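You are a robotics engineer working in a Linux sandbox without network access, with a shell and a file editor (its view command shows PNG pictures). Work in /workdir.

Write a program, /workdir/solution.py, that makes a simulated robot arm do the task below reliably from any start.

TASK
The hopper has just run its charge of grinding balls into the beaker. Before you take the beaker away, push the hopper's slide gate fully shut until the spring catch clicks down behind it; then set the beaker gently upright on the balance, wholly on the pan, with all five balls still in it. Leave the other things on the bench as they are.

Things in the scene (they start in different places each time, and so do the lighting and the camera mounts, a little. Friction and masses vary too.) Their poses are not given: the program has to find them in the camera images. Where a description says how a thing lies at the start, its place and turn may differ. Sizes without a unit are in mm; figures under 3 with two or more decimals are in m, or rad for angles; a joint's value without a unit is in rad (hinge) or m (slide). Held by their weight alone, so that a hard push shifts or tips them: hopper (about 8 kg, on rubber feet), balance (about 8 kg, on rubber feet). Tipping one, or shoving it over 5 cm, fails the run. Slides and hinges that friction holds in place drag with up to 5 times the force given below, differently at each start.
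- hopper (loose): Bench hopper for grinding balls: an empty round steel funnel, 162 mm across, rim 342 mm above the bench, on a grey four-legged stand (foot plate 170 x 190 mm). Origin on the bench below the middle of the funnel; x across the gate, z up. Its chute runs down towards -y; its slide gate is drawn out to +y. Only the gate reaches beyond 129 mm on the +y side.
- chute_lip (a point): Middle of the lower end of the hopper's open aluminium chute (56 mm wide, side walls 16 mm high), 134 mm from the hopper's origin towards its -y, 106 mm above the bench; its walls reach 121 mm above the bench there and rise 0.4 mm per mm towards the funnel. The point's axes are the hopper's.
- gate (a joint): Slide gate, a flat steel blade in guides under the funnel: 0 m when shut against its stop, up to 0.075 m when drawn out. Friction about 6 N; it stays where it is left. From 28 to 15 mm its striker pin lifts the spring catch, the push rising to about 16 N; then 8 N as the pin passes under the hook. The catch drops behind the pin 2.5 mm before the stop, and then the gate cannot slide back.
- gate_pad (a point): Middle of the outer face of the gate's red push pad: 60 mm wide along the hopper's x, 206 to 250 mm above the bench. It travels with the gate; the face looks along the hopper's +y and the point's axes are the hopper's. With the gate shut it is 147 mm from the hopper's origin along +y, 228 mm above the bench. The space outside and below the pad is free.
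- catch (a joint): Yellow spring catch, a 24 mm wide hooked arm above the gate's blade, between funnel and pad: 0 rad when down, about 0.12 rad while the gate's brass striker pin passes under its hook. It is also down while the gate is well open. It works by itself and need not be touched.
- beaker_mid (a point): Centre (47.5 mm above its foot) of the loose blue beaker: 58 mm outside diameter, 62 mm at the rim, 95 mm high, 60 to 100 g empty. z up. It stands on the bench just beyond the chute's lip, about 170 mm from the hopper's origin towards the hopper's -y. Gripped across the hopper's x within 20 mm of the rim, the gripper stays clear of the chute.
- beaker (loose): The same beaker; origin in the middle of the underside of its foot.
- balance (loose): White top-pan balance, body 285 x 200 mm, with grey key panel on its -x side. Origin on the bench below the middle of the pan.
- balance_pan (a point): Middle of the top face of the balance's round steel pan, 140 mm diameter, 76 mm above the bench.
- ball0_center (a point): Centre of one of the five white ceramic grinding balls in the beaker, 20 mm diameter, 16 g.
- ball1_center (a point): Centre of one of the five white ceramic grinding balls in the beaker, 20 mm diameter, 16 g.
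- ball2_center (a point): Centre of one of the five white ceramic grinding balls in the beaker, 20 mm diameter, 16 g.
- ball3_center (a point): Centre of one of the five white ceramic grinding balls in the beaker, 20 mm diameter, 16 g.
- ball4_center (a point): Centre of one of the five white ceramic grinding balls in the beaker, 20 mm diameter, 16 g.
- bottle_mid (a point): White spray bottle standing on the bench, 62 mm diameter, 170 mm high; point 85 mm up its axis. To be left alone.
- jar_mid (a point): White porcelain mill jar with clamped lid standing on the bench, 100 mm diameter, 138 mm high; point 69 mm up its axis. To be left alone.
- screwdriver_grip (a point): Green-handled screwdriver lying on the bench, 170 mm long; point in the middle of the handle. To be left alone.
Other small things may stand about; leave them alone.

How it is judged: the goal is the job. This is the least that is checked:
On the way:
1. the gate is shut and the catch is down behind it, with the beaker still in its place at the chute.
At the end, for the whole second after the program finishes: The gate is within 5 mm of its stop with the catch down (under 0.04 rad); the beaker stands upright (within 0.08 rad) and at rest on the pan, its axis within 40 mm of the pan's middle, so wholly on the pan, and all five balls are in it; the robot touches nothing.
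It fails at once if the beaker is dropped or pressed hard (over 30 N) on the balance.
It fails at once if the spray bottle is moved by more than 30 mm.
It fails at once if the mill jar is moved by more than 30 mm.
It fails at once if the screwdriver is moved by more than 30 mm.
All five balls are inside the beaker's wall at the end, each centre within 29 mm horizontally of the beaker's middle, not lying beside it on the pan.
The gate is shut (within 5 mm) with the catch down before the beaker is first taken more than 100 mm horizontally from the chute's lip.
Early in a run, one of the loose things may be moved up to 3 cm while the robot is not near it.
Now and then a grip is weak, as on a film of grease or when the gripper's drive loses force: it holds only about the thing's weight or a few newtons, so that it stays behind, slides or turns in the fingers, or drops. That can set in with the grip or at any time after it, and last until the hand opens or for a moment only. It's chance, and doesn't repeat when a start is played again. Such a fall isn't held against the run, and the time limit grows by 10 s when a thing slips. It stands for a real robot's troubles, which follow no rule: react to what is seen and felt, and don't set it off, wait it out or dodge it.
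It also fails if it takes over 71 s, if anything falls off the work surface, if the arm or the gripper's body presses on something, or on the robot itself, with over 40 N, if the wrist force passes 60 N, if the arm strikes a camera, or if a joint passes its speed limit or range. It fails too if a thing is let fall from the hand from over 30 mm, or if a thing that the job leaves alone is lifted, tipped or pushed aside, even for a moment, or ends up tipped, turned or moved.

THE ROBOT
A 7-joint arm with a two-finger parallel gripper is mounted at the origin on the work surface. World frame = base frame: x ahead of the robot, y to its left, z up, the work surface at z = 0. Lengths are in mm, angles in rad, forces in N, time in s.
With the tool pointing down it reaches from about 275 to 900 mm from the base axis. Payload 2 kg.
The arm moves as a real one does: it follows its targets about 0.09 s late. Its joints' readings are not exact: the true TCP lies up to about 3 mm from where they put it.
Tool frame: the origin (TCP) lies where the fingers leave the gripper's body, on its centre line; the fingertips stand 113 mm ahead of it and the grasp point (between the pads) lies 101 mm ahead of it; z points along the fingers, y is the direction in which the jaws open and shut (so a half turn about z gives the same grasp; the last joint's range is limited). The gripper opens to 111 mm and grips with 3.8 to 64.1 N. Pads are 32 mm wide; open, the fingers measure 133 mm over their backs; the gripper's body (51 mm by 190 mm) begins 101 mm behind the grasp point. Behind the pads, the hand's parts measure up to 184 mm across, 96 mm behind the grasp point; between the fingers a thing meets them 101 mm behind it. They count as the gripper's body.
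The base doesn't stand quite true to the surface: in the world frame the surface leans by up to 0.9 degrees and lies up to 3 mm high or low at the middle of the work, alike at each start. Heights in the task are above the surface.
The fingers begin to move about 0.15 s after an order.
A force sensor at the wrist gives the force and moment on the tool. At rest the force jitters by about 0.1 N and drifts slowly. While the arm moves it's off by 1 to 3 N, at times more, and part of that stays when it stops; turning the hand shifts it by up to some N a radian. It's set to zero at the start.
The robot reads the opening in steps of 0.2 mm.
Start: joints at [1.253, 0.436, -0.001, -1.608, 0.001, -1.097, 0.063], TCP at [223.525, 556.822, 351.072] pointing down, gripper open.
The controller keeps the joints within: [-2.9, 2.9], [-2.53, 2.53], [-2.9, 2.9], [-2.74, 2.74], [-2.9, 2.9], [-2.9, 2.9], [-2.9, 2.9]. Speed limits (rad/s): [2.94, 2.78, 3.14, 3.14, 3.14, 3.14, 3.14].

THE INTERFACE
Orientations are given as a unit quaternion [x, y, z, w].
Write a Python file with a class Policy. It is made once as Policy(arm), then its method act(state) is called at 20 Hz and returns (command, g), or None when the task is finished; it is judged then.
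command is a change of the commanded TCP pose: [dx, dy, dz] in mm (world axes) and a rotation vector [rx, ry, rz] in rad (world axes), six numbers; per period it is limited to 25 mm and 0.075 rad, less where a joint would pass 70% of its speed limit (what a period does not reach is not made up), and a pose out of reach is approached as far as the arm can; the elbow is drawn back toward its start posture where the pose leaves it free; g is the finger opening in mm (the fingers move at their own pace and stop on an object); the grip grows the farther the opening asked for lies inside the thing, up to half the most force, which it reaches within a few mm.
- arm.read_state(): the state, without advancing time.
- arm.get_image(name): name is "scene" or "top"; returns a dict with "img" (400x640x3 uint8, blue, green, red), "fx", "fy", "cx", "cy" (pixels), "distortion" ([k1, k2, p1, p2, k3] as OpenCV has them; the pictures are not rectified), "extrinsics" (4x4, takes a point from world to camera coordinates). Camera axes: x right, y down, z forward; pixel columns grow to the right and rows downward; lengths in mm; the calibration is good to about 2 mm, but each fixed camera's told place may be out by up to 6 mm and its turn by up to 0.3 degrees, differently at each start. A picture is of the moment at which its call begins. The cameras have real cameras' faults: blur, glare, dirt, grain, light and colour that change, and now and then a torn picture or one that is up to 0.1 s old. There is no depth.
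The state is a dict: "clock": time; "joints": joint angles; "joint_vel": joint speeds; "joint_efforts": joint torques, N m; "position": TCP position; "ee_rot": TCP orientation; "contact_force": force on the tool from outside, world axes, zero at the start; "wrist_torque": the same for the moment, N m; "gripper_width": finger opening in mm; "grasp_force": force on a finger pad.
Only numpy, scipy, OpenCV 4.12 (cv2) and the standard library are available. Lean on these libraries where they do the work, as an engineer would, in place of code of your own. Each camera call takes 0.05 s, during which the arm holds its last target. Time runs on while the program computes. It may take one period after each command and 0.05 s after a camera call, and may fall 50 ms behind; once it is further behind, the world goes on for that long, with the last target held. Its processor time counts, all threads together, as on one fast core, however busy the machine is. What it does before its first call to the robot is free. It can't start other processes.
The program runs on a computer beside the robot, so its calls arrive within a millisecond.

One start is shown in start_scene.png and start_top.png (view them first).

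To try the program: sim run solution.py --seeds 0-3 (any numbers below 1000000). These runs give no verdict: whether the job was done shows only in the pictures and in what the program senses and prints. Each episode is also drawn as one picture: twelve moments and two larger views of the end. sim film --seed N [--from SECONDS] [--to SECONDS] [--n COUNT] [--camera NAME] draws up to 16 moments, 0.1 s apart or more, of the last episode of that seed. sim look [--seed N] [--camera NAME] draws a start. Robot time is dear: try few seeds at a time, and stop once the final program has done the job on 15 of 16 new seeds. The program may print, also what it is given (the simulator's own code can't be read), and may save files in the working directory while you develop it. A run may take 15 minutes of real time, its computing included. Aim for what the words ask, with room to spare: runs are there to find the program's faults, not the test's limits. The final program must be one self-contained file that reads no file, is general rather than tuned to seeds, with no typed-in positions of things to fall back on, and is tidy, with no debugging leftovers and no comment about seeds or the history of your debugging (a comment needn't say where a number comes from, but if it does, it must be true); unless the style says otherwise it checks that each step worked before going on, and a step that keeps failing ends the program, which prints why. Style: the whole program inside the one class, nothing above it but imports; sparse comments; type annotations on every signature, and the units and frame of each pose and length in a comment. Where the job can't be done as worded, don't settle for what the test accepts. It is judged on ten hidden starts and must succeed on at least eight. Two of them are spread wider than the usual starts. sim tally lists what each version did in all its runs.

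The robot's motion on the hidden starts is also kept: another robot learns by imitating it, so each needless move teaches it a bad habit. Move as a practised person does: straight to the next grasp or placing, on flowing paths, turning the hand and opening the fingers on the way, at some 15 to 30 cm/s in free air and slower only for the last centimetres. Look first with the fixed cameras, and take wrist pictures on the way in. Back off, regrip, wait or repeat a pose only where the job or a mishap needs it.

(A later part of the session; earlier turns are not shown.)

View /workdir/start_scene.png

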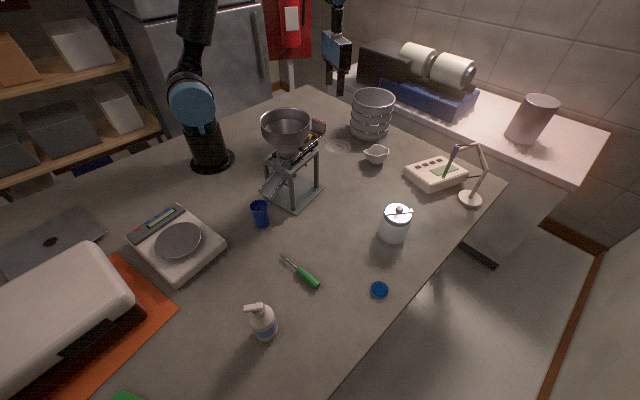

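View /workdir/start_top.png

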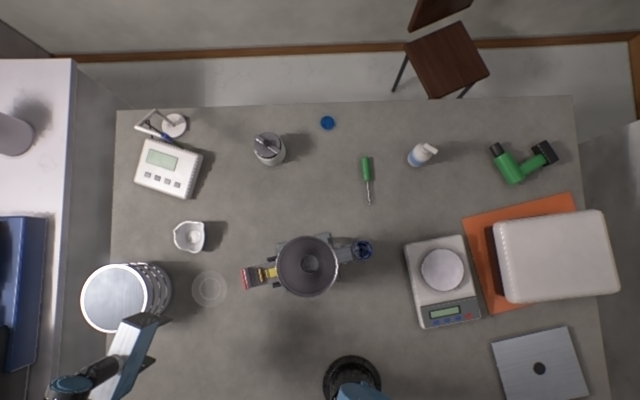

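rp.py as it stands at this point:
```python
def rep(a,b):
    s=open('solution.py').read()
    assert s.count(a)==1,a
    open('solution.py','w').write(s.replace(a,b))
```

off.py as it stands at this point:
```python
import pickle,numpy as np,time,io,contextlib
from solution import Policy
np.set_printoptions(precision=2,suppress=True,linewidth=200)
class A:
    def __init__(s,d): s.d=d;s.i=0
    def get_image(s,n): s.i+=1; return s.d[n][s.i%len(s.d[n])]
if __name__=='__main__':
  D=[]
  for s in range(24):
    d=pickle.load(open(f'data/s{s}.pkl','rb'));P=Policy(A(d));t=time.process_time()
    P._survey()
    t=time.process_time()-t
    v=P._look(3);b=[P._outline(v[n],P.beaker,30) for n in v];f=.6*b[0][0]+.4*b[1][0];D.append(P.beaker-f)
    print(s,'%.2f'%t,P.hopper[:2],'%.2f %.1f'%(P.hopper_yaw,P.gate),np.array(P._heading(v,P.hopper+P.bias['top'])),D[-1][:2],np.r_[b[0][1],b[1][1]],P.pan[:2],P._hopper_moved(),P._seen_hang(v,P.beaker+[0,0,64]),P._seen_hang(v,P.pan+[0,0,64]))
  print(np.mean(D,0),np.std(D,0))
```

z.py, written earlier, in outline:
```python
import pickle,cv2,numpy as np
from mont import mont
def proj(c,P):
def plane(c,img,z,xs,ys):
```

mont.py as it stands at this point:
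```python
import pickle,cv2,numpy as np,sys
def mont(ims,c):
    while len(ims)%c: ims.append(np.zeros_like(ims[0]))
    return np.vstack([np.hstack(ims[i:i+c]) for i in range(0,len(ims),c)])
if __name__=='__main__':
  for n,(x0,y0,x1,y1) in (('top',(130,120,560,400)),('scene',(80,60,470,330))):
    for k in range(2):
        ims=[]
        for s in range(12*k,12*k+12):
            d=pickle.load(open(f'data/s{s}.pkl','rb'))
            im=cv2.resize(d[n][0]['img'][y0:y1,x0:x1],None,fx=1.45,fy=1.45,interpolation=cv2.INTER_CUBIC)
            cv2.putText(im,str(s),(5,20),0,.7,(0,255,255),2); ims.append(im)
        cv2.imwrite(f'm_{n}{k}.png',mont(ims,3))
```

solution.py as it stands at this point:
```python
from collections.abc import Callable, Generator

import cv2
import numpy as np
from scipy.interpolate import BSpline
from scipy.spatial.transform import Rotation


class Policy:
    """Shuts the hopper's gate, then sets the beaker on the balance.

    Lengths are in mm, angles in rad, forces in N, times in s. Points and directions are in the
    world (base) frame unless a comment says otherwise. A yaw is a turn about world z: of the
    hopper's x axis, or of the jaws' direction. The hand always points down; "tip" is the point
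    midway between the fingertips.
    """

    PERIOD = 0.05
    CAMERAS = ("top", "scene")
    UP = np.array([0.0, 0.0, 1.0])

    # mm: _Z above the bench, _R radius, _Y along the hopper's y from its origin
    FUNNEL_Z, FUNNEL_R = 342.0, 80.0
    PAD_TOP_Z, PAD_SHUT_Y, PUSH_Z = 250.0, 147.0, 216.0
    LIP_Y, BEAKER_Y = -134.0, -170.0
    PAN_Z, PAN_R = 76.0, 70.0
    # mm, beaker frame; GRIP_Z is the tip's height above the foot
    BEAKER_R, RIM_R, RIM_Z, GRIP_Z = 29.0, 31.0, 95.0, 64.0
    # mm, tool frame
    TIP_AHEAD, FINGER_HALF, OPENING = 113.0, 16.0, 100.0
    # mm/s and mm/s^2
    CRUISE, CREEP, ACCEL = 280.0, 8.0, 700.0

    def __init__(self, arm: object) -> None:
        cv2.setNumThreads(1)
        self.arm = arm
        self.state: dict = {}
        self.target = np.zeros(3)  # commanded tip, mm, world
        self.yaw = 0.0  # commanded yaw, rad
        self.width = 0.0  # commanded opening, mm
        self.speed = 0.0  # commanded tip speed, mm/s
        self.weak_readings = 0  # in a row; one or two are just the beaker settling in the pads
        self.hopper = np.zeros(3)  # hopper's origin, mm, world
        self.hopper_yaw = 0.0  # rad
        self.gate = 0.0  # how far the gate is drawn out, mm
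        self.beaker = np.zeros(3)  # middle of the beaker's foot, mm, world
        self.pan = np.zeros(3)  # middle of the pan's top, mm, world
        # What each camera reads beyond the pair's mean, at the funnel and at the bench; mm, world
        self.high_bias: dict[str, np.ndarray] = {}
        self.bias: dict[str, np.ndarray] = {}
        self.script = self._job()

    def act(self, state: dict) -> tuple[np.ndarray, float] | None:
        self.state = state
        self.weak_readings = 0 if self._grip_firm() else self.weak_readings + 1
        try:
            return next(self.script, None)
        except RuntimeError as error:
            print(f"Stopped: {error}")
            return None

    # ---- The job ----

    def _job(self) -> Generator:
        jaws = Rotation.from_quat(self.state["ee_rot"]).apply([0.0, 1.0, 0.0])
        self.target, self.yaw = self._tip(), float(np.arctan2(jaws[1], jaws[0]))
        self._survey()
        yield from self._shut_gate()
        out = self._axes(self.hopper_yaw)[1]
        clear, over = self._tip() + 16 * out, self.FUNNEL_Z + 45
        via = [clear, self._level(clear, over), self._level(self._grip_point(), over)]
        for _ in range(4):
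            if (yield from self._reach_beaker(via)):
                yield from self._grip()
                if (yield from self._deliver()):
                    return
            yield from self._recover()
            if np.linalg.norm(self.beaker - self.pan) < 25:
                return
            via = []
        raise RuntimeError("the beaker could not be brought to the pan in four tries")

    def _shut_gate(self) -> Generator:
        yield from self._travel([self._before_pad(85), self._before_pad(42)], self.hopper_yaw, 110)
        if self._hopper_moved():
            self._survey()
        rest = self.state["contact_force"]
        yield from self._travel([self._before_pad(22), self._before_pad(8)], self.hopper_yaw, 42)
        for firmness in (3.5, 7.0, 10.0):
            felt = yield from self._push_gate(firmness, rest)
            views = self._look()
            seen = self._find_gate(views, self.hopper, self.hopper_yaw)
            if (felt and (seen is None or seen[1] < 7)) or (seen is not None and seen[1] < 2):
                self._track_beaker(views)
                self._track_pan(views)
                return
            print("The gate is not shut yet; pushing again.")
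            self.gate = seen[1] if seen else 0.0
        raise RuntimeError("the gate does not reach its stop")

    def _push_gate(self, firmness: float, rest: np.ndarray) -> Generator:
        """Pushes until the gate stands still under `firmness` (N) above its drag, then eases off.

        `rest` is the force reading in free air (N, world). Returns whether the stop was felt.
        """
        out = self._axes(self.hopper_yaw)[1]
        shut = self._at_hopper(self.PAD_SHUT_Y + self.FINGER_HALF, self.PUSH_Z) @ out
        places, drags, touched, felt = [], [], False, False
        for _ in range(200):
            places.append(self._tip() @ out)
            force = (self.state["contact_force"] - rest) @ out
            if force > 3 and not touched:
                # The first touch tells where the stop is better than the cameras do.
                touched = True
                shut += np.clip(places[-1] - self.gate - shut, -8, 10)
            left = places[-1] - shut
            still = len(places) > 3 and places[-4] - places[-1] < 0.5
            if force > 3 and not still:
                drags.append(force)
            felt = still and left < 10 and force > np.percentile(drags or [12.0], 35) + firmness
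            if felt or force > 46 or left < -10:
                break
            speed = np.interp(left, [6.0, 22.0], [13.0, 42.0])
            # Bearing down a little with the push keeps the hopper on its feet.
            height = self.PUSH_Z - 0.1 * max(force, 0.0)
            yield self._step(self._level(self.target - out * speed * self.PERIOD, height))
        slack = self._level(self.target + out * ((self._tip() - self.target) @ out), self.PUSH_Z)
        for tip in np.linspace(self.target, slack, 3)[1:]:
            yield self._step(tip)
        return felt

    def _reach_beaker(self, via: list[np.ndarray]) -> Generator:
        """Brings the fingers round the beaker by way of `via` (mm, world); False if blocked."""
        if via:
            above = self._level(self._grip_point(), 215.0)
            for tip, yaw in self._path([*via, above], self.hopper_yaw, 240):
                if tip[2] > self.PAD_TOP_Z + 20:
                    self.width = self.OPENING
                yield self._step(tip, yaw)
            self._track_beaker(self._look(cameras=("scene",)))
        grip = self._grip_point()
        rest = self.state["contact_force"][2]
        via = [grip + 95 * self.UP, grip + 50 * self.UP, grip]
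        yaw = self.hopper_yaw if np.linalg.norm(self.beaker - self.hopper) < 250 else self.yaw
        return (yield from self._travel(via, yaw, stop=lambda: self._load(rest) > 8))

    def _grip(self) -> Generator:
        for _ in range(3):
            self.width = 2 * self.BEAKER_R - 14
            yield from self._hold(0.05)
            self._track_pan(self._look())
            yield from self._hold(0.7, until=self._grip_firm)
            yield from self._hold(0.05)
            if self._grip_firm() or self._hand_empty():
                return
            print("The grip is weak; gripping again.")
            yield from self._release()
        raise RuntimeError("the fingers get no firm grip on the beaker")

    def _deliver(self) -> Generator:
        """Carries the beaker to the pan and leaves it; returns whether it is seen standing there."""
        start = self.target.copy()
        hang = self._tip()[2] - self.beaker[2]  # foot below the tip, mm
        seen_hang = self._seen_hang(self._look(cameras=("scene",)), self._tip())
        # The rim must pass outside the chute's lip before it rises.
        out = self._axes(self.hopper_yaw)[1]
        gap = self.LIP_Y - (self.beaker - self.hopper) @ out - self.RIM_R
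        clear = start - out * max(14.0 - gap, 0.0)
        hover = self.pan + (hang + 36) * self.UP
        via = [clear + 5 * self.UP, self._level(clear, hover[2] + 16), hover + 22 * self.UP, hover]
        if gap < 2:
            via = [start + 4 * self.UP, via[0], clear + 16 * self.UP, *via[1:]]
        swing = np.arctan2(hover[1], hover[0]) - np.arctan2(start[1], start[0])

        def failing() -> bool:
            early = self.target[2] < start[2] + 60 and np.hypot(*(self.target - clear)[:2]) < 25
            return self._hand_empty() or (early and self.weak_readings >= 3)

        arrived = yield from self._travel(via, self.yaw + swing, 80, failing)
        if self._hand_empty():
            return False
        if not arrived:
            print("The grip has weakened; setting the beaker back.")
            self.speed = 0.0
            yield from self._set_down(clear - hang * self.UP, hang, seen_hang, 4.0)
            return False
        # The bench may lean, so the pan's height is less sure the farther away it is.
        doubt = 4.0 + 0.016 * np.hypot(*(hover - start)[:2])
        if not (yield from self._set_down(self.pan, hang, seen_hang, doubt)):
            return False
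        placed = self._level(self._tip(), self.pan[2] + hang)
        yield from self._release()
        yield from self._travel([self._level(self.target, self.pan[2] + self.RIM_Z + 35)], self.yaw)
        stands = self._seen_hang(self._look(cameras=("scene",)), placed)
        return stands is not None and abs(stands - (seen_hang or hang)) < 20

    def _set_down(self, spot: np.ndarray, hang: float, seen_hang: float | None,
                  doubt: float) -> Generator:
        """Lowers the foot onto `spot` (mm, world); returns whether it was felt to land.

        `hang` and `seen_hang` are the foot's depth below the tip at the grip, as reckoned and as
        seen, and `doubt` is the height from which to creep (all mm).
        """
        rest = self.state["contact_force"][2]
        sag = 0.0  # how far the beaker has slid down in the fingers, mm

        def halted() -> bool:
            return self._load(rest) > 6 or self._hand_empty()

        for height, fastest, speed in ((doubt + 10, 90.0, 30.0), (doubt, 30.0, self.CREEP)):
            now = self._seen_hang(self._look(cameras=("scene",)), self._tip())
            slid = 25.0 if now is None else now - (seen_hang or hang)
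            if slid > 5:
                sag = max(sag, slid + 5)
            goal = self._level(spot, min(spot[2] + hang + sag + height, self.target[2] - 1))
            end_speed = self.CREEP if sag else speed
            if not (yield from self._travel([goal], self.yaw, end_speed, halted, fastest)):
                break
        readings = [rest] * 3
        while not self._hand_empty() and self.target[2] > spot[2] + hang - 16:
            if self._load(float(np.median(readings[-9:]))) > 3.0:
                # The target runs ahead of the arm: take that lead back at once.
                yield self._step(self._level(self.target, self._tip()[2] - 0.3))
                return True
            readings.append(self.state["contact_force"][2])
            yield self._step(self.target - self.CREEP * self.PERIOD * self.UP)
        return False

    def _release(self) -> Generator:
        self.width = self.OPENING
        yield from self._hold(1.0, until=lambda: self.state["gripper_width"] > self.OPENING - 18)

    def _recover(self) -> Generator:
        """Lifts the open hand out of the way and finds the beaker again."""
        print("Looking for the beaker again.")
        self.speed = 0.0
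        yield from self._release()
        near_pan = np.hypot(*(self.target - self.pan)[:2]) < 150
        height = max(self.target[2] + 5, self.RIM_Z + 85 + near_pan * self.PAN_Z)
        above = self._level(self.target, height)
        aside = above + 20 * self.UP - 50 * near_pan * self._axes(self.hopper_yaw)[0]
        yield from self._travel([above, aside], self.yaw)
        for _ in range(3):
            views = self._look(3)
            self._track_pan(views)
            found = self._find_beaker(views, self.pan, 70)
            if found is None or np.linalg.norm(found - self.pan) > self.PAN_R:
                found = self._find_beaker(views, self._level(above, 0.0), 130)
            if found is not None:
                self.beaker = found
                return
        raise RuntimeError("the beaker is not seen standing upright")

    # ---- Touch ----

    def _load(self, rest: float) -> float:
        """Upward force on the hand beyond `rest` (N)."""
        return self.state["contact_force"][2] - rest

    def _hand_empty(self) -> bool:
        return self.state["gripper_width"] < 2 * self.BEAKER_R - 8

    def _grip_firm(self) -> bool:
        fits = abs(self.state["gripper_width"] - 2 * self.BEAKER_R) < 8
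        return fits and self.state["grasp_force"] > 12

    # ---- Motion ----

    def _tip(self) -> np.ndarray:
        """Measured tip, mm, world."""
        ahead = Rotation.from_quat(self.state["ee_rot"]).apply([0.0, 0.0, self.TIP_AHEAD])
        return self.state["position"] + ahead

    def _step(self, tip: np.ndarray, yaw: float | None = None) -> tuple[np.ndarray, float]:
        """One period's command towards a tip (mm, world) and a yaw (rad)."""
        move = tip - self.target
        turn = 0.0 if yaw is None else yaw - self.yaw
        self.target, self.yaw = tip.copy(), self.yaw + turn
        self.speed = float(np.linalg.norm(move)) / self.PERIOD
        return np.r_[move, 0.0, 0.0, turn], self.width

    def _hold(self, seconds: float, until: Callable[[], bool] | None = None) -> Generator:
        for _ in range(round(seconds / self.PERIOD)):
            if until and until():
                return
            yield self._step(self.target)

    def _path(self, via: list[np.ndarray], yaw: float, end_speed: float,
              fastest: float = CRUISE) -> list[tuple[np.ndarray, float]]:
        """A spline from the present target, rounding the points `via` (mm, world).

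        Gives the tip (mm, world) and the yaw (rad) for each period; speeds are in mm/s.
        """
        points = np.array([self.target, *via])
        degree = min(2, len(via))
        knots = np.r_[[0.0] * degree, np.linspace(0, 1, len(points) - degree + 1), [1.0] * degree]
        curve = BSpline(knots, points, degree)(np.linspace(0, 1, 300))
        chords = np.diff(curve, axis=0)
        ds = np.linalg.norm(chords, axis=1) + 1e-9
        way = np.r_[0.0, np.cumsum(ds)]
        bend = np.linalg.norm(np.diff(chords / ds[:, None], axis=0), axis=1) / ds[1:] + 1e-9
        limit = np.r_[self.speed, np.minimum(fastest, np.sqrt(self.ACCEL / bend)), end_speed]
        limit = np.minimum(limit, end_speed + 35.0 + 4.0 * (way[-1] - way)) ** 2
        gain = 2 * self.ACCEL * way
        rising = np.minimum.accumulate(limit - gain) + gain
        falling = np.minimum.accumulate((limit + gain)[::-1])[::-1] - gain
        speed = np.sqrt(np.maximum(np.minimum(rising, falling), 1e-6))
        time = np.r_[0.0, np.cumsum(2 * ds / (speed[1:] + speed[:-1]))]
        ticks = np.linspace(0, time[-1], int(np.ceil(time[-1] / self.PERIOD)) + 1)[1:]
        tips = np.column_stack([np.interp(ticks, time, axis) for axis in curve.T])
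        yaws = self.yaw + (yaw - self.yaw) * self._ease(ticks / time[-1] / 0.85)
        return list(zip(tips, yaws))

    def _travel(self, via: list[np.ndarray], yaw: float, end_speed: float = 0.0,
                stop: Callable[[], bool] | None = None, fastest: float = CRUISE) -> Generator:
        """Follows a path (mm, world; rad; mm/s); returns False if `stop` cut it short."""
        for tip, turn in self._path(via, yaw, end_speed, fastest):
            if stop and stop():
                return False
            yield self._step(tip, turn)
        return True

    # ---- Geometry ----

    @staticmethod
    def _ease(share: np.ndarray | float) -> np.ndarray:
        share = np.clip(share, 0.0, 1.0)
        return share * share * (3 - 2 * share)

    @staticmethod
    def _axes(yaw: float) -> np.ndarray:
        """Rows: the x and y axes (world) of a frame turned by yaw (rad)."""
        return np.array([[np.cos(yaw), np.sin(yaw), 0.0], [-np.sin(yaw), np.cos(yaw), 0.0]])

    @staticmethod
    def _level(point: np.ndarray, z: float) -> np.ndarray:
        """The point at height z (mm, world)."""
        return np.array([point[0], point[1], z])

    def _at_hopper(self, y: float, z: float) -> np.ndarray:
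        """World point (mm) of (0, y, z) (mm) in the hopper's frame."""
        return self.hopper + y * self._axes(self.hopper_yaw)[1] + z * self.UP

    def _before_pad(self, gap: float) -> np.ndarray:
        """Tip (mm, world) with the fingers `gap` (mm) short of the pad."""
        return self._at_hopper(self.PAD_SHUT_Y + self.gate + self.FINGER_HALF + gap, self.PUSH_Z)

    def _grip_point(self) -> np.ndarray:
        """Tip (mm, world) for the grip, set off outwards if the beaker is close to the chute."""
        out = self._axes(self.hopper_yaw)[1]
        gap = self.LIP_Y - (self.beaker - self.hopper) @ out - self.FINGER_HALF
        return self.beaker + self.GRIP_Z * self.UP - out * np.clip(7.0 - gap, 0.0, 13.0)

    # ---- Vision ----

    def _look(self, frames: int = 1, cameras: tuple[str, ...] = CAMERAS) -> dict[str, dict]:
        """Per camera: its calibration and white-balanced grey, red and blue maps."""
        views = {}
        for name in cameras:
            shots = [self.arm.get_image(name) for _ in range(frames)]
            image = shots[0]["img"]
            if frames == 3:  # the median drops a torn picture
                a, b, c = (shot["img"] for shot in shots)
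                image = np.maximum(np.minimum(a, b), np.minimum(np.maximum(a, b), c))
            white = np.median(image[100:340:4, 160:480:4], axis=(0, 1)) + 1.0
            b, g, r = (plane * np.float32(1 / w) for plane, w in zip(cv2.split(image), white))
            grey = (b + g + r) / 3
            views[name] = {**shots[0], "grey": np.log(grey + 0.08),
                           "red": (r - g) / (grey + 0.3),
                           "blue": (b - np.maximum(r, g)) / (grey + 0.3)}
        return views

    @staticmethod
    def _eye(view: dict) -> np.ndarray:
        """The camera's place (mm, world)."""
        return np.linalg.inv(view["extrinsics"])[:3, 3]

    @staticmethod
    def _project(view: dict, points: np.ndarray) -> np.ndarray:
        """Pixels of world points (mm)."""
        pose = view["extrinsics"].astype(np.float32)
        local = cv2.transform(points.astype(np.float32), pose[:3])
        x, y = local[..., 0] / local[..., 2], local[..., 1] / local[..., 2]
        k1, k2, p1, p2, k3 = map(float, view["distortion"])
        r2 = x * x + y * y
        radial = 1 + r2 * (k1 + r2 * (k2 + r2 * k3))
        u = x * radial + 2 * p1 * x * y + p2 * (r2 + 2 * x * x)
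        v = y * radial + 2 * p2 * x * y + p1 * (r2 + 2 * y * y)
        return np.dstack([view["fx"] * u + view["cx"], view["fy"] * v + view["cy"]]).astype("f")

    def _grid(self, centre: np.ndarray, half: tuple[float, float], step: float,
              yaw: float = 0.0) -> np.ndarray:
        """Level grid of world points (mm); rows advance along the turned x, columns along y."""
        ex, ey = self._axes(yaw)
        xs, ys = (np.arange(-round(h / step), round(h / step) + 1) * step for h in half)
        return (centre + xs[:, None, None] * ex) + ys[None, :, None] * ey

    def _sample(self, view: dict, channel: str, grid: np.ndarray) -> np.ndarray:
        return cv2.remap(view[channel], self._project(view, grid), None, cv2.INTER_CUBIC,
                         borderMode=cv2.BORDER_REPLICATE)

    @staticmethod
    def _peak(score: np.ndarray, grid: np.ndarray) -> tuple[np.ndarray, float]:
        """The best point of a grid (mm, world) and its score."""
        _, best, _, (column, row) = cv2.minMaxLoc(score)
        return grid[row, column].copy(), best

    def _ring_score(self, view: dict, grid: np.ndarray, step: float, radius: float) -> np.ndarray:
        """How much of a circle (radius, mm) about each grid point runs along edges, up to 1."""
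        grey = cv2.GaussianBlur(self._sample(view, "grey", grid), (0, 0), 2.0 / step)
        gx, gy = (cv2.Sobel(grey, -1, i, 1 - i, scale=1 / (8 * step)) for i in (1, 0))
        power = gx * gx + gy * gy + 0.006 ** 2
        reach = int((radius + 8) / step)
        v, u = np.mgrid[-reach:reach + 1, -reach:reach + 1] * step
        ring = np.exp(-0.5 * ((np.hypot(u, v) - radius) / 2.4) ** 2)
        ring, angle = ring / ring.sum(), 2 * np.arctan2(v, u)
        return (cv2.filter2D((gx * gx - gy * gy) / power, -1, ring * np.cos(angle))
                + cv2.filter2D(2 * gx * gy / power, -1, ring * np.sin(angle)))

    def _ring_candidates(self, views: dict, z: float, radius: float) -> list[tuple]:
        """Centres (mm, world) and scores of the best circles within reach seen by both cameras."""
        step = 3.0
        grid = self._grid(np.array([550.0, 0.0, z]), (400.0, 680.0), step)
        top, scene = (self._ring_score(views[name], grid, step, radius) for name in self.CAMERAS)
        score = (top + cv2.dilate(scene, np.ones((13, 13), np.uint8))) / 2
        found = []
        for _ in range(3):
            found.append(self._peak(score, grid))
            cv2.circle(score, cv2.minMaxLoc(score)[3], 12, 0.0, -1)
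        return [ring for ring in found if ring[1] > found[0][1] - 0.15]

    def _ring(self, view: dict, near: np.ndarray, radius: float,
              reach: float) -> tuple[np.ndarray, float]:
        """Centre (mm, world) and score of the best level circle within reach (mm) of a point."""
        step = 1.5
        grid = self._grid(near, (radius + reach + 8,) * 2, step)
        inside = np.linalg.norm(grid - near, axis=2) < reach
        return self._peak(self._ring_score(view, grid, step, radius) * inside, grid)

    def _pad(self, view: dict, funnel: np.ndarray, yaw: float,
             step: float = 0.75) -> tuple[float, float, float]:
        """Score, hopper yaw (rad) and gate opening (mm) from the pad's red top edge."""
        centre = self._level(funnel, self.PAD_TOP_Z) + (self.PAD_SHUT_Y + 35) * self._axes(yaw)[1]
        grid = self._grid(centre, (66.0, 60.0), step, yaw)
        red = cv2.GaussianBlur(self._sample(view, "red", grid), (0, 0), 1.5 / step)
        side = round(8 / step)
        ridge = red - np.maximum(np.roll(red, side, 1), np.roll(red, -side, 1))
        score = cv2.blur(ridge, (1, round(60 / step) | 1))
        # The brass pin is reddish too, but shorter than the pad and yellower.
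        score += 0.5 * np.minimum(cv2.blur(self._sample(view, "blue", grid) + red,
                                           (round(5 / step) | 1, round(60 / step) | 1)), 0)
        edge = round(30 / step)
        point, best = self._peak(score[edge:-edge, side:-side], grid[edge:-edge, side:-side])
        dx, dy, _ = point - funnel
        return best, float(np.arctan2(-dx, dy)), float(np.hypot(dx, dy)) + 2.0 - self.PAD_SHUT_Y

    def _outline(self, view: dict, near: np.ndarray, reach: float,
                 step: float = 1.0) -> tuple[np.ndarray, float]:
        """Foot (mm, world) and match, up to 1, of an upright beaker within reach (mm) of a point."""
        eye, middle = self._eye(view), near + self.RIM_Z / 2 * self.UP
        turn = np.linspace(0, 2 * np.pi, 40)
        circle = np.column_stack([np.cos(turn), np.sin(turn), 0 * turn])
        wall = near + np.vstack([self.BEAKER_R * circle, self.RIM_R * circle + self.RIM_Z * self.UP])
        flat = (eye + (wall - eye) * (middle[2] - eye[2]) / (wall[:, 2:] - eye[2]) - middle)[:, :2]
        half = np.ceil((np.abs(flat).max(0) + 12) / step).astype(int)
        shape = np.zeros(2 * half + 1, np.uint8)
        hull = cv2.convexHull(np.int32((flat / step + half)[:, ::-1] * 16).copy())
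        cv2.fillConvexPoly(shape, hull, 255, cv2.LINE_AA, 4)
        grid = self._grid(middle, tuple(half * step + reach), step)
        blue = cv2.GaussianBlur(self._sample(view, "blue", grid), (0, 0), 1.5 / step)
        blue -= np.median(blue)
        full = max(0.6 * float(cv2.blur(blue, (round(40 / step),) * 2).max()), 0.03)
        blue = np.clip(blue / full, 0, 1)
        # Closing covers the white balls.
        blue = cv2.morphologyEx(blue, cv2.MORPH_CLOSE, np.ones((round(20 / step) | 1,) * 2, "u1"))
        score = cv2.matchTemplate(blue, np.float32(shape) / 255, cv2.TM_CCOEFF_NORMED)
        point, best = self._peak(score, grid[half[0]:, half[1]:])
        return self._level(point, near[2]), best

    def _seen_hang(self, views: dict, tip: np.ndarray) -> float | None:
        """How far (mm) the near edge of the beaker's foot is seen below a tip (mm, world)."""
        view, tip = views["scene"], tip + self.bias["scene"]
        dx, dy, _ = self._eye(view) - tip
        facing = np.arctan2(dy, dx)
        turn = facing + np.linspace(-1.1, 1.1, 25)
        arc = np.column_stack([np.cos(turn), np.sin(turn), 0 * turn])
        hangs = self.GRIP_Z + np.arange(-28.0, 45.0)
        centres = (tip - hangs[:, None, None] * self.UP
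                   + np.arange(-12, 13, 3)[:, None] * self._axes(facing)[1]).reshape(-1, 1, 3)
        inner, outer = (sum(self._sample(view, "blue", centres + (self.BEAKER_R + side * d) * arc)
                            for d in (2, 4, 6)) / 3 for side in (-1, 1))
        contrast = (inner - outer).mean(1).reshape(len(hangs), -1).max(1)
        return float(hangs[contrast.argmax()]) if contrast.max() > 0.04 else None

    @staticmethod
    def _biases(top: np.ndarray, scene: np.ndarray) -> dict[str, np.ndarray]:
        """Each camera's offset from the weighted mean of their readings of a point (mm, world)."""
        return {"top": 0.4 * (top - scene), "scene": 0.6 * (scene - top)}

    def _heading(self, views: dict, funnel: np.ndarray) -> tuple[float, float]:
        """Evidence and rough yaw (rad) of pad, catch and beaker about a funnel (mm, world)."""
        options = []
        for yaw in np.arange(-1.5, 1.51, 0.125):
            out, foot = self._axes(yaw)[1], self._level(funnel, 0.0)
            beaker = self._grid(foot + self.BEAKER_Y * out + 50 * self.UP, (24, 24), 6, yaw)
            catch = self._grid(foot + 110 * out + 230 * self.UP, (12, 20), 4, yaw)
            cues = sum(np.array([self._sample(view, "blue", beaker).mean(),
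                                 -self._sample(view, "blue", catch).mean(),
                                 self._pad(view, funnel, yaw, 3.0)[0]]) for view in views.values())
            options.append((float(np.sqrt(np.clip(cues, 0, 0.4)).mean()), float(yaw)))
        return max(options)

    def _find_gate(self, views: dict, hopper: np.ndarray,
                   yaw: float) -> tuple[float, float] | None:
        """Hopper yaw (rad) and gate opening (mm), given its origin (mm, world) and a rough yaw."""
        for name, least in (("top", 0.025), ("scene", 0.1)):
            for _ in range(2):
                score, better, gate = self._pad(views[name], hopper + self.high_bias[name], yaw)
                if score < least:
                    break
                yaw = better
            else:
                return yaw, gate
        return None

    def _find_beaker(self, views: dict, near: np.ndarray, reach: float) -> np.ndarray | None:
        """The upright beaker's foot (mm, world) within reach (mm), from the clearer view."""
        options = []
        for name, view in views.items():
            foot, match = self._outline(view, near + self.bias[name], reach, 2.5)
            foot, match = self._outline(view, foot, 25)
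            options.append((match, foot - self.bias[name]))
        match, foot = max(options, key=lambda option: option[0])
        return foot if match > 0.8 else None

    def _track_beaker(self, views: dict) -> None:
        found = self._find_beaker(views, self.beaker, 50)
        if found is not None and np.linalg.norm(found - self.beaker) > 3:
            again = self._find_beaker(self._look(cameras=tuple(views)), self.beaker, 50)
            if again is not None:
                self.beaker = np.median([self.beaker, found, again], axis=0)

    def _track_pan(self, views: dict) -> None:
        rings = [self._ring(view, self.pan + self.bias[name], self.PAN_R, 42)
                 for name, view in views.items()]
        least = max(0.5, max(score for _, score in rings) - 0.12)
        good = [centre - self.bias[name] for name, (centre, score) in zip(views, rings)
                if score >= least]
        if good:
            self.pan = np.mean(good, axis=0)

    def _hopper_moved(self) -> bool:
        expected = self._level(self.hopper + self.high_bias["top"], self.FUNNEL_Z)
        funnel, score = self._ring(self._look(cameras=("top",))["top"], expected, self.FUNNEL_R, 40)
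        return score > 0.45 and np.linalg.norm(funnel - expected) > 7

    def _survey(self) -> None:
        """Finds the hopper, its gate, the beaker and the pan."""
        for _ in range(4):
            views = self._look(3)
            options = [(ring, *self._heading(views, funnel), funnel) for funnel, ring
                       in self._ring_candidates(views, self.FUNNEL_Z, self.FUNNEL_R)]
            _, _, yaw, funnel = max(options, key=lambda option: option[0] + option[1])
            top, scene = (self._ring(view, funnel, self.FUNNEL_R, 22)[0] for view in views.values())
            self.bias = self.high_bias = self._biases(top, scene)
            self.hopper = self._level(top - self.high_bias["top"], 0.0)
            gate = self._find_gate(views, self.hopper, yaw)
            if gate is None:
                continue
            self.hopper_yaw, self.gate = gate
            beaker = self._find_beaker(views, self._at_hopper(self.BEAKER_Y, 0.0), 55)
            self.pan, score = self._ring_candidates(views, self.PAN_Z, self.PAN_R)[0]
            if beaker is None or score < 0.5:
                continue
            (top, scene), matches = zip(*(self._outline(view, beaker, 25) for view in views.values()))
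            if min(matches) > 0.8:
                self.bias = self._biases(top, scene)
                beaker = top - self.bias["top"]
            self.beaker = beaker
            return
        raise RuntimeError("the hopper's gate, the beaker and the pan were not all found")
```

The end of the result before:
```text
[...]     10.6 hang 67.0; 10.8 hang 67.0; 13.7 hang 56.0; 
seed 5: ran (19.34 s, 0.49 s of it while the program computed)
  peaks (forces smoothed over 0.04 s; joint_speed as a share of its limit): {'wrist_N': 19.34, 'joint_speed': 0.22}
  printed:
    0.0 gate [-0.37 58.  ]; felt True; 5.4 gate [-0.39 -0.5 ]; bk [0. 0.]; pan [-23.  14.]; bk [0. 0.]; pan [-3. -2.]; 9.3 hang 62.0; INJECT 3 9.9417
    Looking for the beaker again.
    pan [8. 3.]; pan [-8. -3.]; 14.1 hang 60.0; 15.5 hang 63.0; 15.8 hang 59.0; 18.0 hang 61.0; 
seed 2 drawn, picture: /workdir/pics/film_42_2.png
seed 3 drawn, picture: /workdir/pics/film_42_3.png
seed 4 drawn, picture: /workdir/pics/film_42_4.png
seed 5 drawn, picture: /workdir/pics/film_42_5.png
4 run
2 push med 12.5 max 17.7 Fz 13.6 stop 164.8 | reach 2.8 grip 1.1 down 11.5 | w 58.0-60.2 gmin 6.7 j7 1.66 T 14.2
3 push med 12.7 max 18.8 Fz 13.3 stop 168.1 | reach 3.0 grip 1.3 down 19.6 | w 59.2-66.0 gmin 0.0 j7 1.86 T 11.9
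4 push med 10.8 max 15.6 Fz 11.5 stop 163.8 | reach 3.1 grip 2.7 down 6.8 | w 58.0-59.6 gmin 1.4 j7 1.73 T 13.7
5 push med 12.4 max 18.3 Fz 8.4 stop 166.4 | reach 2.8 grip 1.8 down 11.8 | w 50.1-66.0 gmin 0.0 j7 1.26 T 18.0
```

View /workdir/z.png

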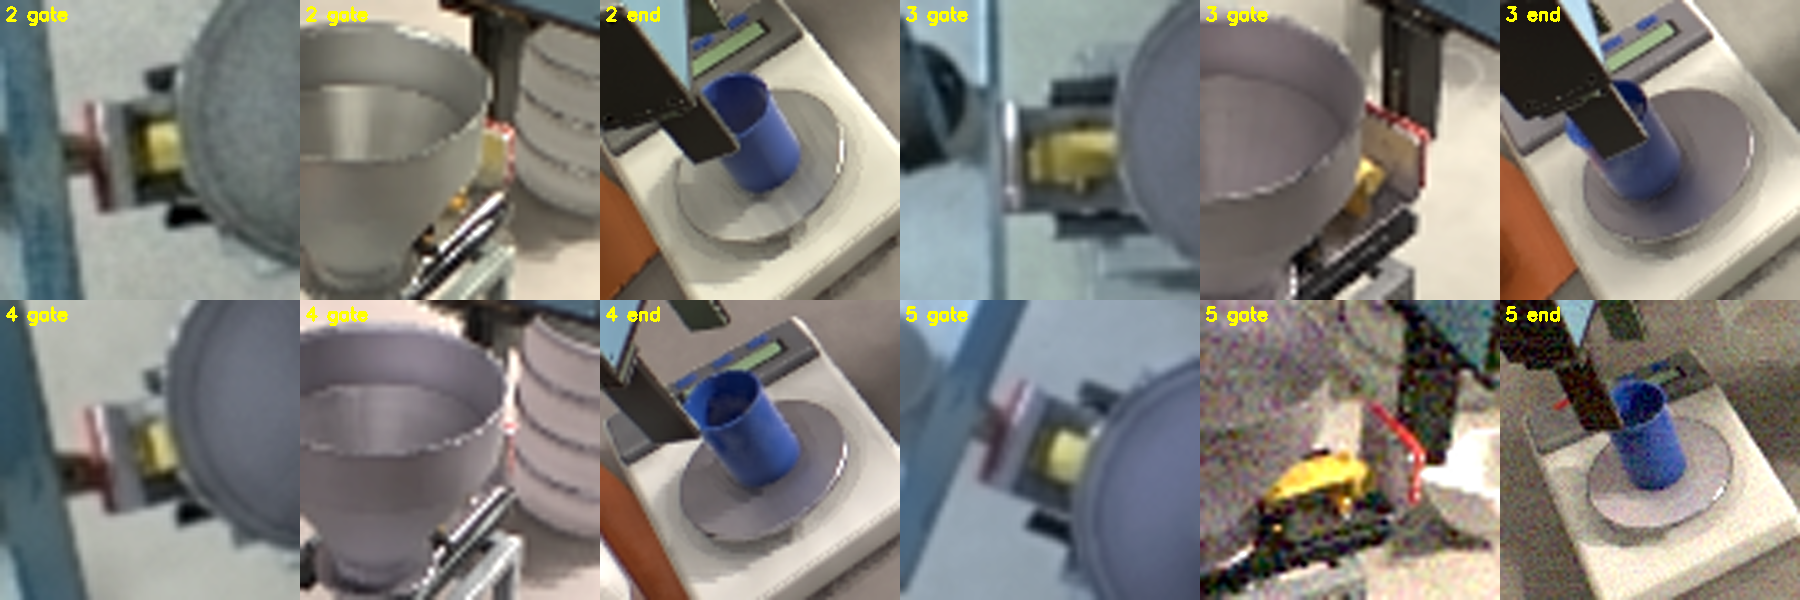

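```bash
cd /workdir; python3 - <<'E'
from rp import rep
rep('''            slid = 25.0 if now is None else now - (seen_hang or hang)
            if slid > 5:
                sag = max(sag, slid + 5)
''','''            slid = 10.0 if now is None else now - (seen_hang or hang)
            if slid > 4:
                sag = max(sag, slid)
''')
rep("            end_speed = self.CREEP if sag else speed\n","")
rep("self.yaw, end_speed, halted","self.yaw, speed, halted")
rep('''        for firmness in (3.5, 7.0, 10.0):
            felt = yield from self._push_gate(firmness, rest)''','''        drags: list[float] = []
        for firmness in (3.5, 7.0, 10.0):
            felt = yield from self._push_gate(firmness, rest, drags)''')
rep("rest: np.ndarray) -> Generator","rest: np.ndarray, drags: list[float]) -> Generator")
rep("(N, world). Returns whether the stop was felt.","(N, world); `drags` gathers the push (N) while\n        the gate slides. Returns whether the stop was felt.")
rep("places, drags, touched, felt = [], [], False, False","places, touched, felt = [], False, False")
E
cat > st.py <<'E'
from off import *
import cv2,copy
from z import proj
d=pickle.load(open('data/s1.pkl','rb'))
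def tri(a,b):
    o=[]
    for n,p in(('top',a),('scene',b)):
        c=d[n][0];K=np.array([[c['fx'],0,c['cx']],[0,c['fy'],c['cy']],[0,0,1]]);o.append((c['extrinsics'][:3],cv2.undistortPoints(np.array([[p]],float),K,c['distortion']).reshape(2,1)))
    X=cv2.triangulatePoints(o[0][0],o[1][0],o[0][1],o[1][1]);return (X[:3]/X[3]).ravel()
print('flask top',tri((241.7,351),(282.8,105.5)))
rng=np.random.default_rng(0);bad=0;n=0
for s in range(24):
    d=pickle.load(open(f'data/s{s}.pkl','rb'));R=Policy(A(d));R._survey()
    for cam in('top','scene'):
      for nm,p in(('pad',R._at_hopper(147+R.gate,250)),('bk',R.beaker+[0,0,50]),('pan',R.pan),('fun',R.hopper+[0,0,342])):
        e=copy.deepcopy(d);u,v=proj(d[cam][0],p)+rng.normal(0,6,2);Y,X=np.mgrid[:400,:640];a=(.75*np.exp(-.5*((X-u)**2+(Y-v)**2)/25**2))[...,None]
        for c in e[cam]:
            im=c['img'].astype('f');c['img']=np.uint8(np.clip(im*(1-a)+a*cv2.blur(im,(45,45))+a*rng.normal(0,3,im.shape),0,255))
        P=Policy(A(e));n+=1
        try:P._survey()
        except RuntimeError: print(s,cam,nm,'FAIL');bad+=1;continue
        er=np.r_[np.linalg.norm(P.hopper-R.hopper),abs(P.hopper_yaw-R.hopper_yaw)*100,abs(P.gate-R.gate),np.linalg.norm(P.beaker-R.beaker),np.linalg.norm(P.pan-R.pan)]
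        if er.max()>6: print(s,cam,nm,er);bad+=1
print(bad,n)
E
python3 st.py
```

```text
flask top [184.51 315.73 228.04]
4 top pan [0.   0.   0.   0.   9.49]
8 top bk [0.   0.   0.   3.41 9.  ]
8 top pan [0. 0. 0. 0. 9.]
8 top fun [0.  0.  0.  0.6 9. ]
13 top pan [0.   0.   0.   0.   6.71]
16 top bk [0.9  1.12 0.   7.64 0.  ]
23 top pan [ 0.    0.    0.    0.6  12.37]
7 192
```

```bash
cd /workdir; awk 'length>100{print FILENAME": "FNR}' solution.py; cat solution.py | sed -n 1,250p
```

```text
solution.py: 163
solution.py: 460
solution.py: 464
solution.py: 576
from collections.abc import Callable, Generator

import cv2
import numpy as np
from scipy.interpolate import BSpline
from scipy.spatial.transform import Rotation


class Policy:
    """Shuts the hopper's gate, then sets the beaker on the balance.

    Lengths are in mm, angles in rad, forces in N, times in s. Points and directions are in the
    world (base) frame unless a comment says otherwise. A yaw is a turn about world z: of the
    hopper's x axis, or of the jaws' direction. The hand always points down; "tip" is the point
    midway between the fingertips.
    """

    PERIOD = 0.05
    CAMERAS = ("top", "scene")
    UP = np.array([0.0, 0.0, 1.0])

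    # mm: _Z above the bench, _R radius, _Y along the hopper's y from its origin
    FUNNEL_Z, FUNNEL_R = 342.0, 80.0
    PAD_TOP_Z, PAD_SHUT_Y, PUSH_Z = 250.0, 147.0, 216.0
    LIP_Y, BEAKER_Y = -134.0, -170.0
    PAN_Z, PAN_R = 76.0, 70.0
    # mm, beaker frame; GRIP_Z is the tip's height above the foot
    BEAKER_R, RIM_R, RIM_Z, GRIP_Z = 29.0, 31.0, 95.0, 64.0
    # mm, tool frame
    TIP_AHEAD, FINGER_HALF, OPENING = 113.0, 16.0, 100.0
    # mm/s and mm/s^2
    CRUISE, CREEP, ACCEL = 280.0, 8.0, 700.0

    def __init__(self, arm: object) -> None:
        cv2.setNumThreads(1)
        self.arm = arm
        self.state: dict = {}
        self.target = np.zeros(3)  # commanded tip, mm, world
        self.yaw = 0.0  # commanded yaw, rad
        self.width = 0.0  # commanded opening, mm
        self.speed = 0.0  # commanded tip speed, mm/s
        self.weak_readings = 0  # in a row; one or two are just the beaker settling in the pads
        self.hopper = np.zeros(3)  # hopper's origin, mm, world
        self.hopper_yaw = 0.0  # rad
        self.gate = 0.0  # how far the gate is drawn out, mm
        self.beaker = np.zeros(3)  # middle of the beaker's foot, mm, world
        self.pan = np.zeros(3)  # middle of the pan's top, mm, world
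        # What each camera reads beyond the pair's mean, at the funnel and at the bench; mm, world
        self.high_bias: dict[str, np.ndarray] = {}
        self.bias: dict[str, np.ndarray] = {}
        self.script = self._job()

    def act(self, state: dict) -> tuple[np.ndarray, float] | None:
        self.state = state
        self.weak_readings = 0 if self._grip_firm() else self.weak_readings + 1
        try:
            return next(self.script, None)
        except RuntimeError as error:
            print(f"Stopped: {error}")
            return None

    # ---- The job ----

    def _job(self) -> Generator:
        jaws = Rotation.from_quat(self.state["ee_rot"]).apply([0.0, 1.0, 0.0])
        self.target, self.yaw = self._tip(), float(np.arctan2(jaws[1], jaws[0]))
        self._survey()
        yield from self._shut_gate()
        out = self._axes(self.hopper_yaw)[1]
        clear, over = self._tip() + 16 * out, self.FUNNEL_Z + 45
        via = [clear, self._level(clear, over), self._level(self._grip_point(), over)]
        for _ in range(4):
            if (yield from self._reach_beaker(via)):
                yield from self._grip()
                if (yield from self._deliver()):
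                    return
            yield from self._recover()
            if np.linalg.norm(self.beaker - self.pan) < 25:
                return
            via = []
        raise RuntimeError("the beaker could not be brought to the pan in four tries")

    def _shut_gate(self) -> Generator:
        yield from self._travel([self._before_pad(85), self._before_pad(42)], self.hopper_yaw, 110)
        if self._hopper_moved():
            self._survey()
        rest = self.state["contact_force"]
        yield from self._travel([self._before_pad(22), self._before_pad(8)], self.hopper_yaw, 42)
        drags: list[float] = []
        for firmness in (3.5, 7.0, 10.0):
            felt = yield from self._push_gate(firmness, rest, drags)
            views = self._look()
            seen = self._find_gate(views, self.hopper, self.hopper_yaw)
            if (felt and (seen is None or seen[1] < 7)) or (seen is not None and seen[1] < 2):
                self._track_beaker(views)
                self._track_pan(views)
                return
            print("The gate is not shut yet; pushing again.")
            self.gate = seen[1] if seen else 0.0
        raise RuntimeError("the gate does not reach its stop")

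    def _push_gate(self, firmness: float, rest: np.ndarray, drags: list[float]) -> Generator:
        """Pushes until the gate stands still under `firmness` (N) above its drag, then eases off.

        `rest` is the force reading in free air (N, world); `drags` gathers the push (N) while
        the gate slides. Returns whether the stop was felt.
        """
        out = self._axes(self.hopper_yaw)[1]
        shut = self._at_hopper(self.PAD_SHUT_Y + self.FINGER_HALF, self.PUSH_Z) @ out
        places, touched, felt = [], False, False
        for _ in range(200):
            places.append(self._tip() @ out)
            force = (self.state["contact_force"] - rest) @ out
            if force > 3 and not touched:
                # The first touch tells where the stop is better than the cameras do.
                touched = True
                shut += np.clip(places[-1] - self.gate - shut, -8, 10)
            left = places[-1] - shut
            still = len(places) > 3 and places[-4] - places[-1] < 0.5
            if force > 3 and not still:
                drags.append(force)
            felt = still and left < 10 and force > np.percentile(drags or [12.0], 35) + firmness
            if felt or force > 46 or left < -10:
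                break
            speed = np.interp(left, [6.0, 22.0], [13.0, 42.0])
            # Bearing down a little with the push keeps the hopper on its feet.
            height = self.PUSH_Z - 0.1 * max(force, 0.0)
            yield self._step(self._level(self.target - out * speed * self.PERIOD, height))
        slack = self._level(self.target + out * ((self._tip() - self.target) @ out), self.PUSH_Z)
        for tip in np.linspace(self.target, slack, 3)[1:]:
            yield self._step(tip)
        return felt

    def _reach_beaker(self, via: list[np.ndarray]) -> Generator:
        """Brings the fingers round the beaker by way of `via` (mm, world); False if blocked."""
        if via:
            above = self._level(self._grip_point(), 215.0)
            for tip, yaw in self._path([*via, above], self.hopper_yaw, 240):
                if tip[2] > self.PAD_TOP_Z + 20:
                    self.width = self.OPENING
                yield self._step(tip, yaw)
            self._track_beaker(self._look(cameras=("scene",)))
        grip = self._grip_point()
        rest = self.state["contact_force"][2]
        via = [grip + 95 * self.UP, grip + 50 * self.UP, grip]
        yaw = self.hopper_yaw if np.linalg.norm(self.beaker - self.hopper) < 250 else self.yaw
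        return (yield from self._travel(via, yaw, stop=lambda: self._load(rest) > 8))

    def _grip(self) -> Generator:
        for _ in range(3):
            self.width = 2 * self.BEAKER_R - 14
            yield from self._hold(0.05)
            self._track_pan(self._look())
            yield from self._hold(0.7, until=self._grip_firm)
            yield from self._hold(0.05)
            if self._grip_firm() or self._hand_empty():
                return
            print("The grip is weak; gripping again.")
            yield from self._release()
        raise RuntimeError("the fingers get no firm grip on the beaker")

    def _deliver(self) -> Generator:
        """Carries the beaker to the pan and leaves it; returns whether it is seen standing there."""
        start = self.target.copy()
        hang = self._tip()[2] - self.beaker[2]  # foot below the tip, mm
        seen_hang = self._seen_hang(self._look(cameras=("scene",)), self._tip())
        # The rim must pass outside the chute's lip before it rises.
        out = self._axes(self.hopper_yaw)[1]
        gap = self.LIP_Y - (self.beaker - self.hopper) @ out - self.RIM_R
        clear = start - out * max(14.0 - gap, 0.0)
        hover = self.pan + (hang + 36) * self.UP
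        via = [clear + 5 * self.UP, self._level(clear, hover[2] + 16), hover + 22 * self.UP, hover]
        if gap < 2:
            via = [start + 4 * self.UP, via[0], clear + 16 * self.UP, *via[1:]]
        swing = np.arctan2(hover[1], hover[0]) - np.arctan2(start[1], start[0])

        def failing() -> bool:
            early = self.target[2] < start[2] + 60 and np.hypot(*(self.target - clear)[:2]) < 25
            return self._hand_empty() or (early and self.weak_readings >= 3)

        arrived = yield from self._travel(via, self.yaw + swing, 80, failing)
        if self._hand_empty():
            return False
        if not arrived:
            print("The grip has weakened; setting the beaker back.")
            self.speed = 0.0
            yield from self._set_down(clear - hang * self.UP, hang, seen_hang, 4.0)
            return False
        # The bench may lean, so the pan's height is less sure the farther away it is.
        doubt = 4.0 + 0.016 * np.hypot(*(hover - start)[:2])
        if not (yield from self._set_down(self.pan, hang, seen_hang, doubt)):
            return False
        placed = self._level(self._tip(), self.pan[2] + hang)
        yield from self._release()
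        yield from self._travel([self._level(self.target, self.pan[2] + self.RIM_Z + 35)], self.yaw)
        stands = self._seen_hang(self._look(cameras=("scene",)), placed)
        return stands is not None and abs(stands - (seen_hang or hang)) < 20

    def _set_down(self, spot: np.ndarray, hang: float, seen_hang: float | None,
                  doubt: float) -> Generator:
        """Lowers the foot onto `spot` (mm, world); returns whether it was felt to land.

        `hang` and `seen_hang` are the foot's depth below the tip at the grip, as reckoned and as
        seen, and `doubt` is the height from which to creep (all mm).
        """
        rest = self.state["contact_force"][2]
        sag = 0.0  # how far the beaker has slid down in the fingers, mm

        def halted() -> bool:
            return self._load(rest) > 6 or self._hand_empty()

        for height, fastest, speed in ((doubt + 10, 90.0, 30.0), (doubt, 30.0, self.CREEP)):
            now = self._seen_hang(self._look(cameras=("scene",)), self._tip())
            slid = 10.0 if now is None else now - (seen_hang or hang)
            if slid > 4:
                sag = max(sag, slid)
            goal = self._level(spot, min(spot[2] + hang + sag + height, self.target[2] - 1))
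            if not (yield from self._travel([goal], self.yaw, speed, halted, fastest)):
                break
        readings = [rest] * 3
        while not self._hand_empty() and self.target[2] > spot[2] + hang - 16:
            if self._load(float(np.median(readings[-9:]))) > 3.0:
                # The target runs ahead of the arm: take that lead back at once.
                yield self._step(self._level(self.target, self._tip()[2] - 0.3))
                return True
            readings.append(self.state["contact_force"][2])
            yield self._step(self.target - self.CREEP * self.PERIOD * self.UP)
        return False

    def _release(self) -> Generator:
        self.width = self.OPENING
        yield from self._hold(1.0, until=lambda: self.state["gripper_width"] > self.OPENING - 18)

    def _recover(self) -> Generator:
        """Lifts the open hand out of the way and finds the beaker again."""
        print("Looking for the beaker again.")
        self.speed = 0.0
        yield from self._release()
        near_pan = np.hypot(*(self.target - self.pan)[:2]) < 150
        height = max(self.target[2] + 5, self.RIM_Z + 85 + near_pan * self.PAN_Z)
        above = self._level(self.target, height)
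        aside = above + 20 * self.UP - 50 * near_pan * self._axes(self.hopper_yaw)[0]
        yield from self._travel([above, aside], self.yaw)
        for _ in range(3):
            views = self._look(3)
            self._track_pan(views)
            found = self._find_beaker(views, self.pan, 70)
            if found is None or np.linalg.norm(found - self.pan) > self.PAN_R:
                found = self._find_beaker(views, self._level(above, 0.0), 130)
            if found is not None:
```

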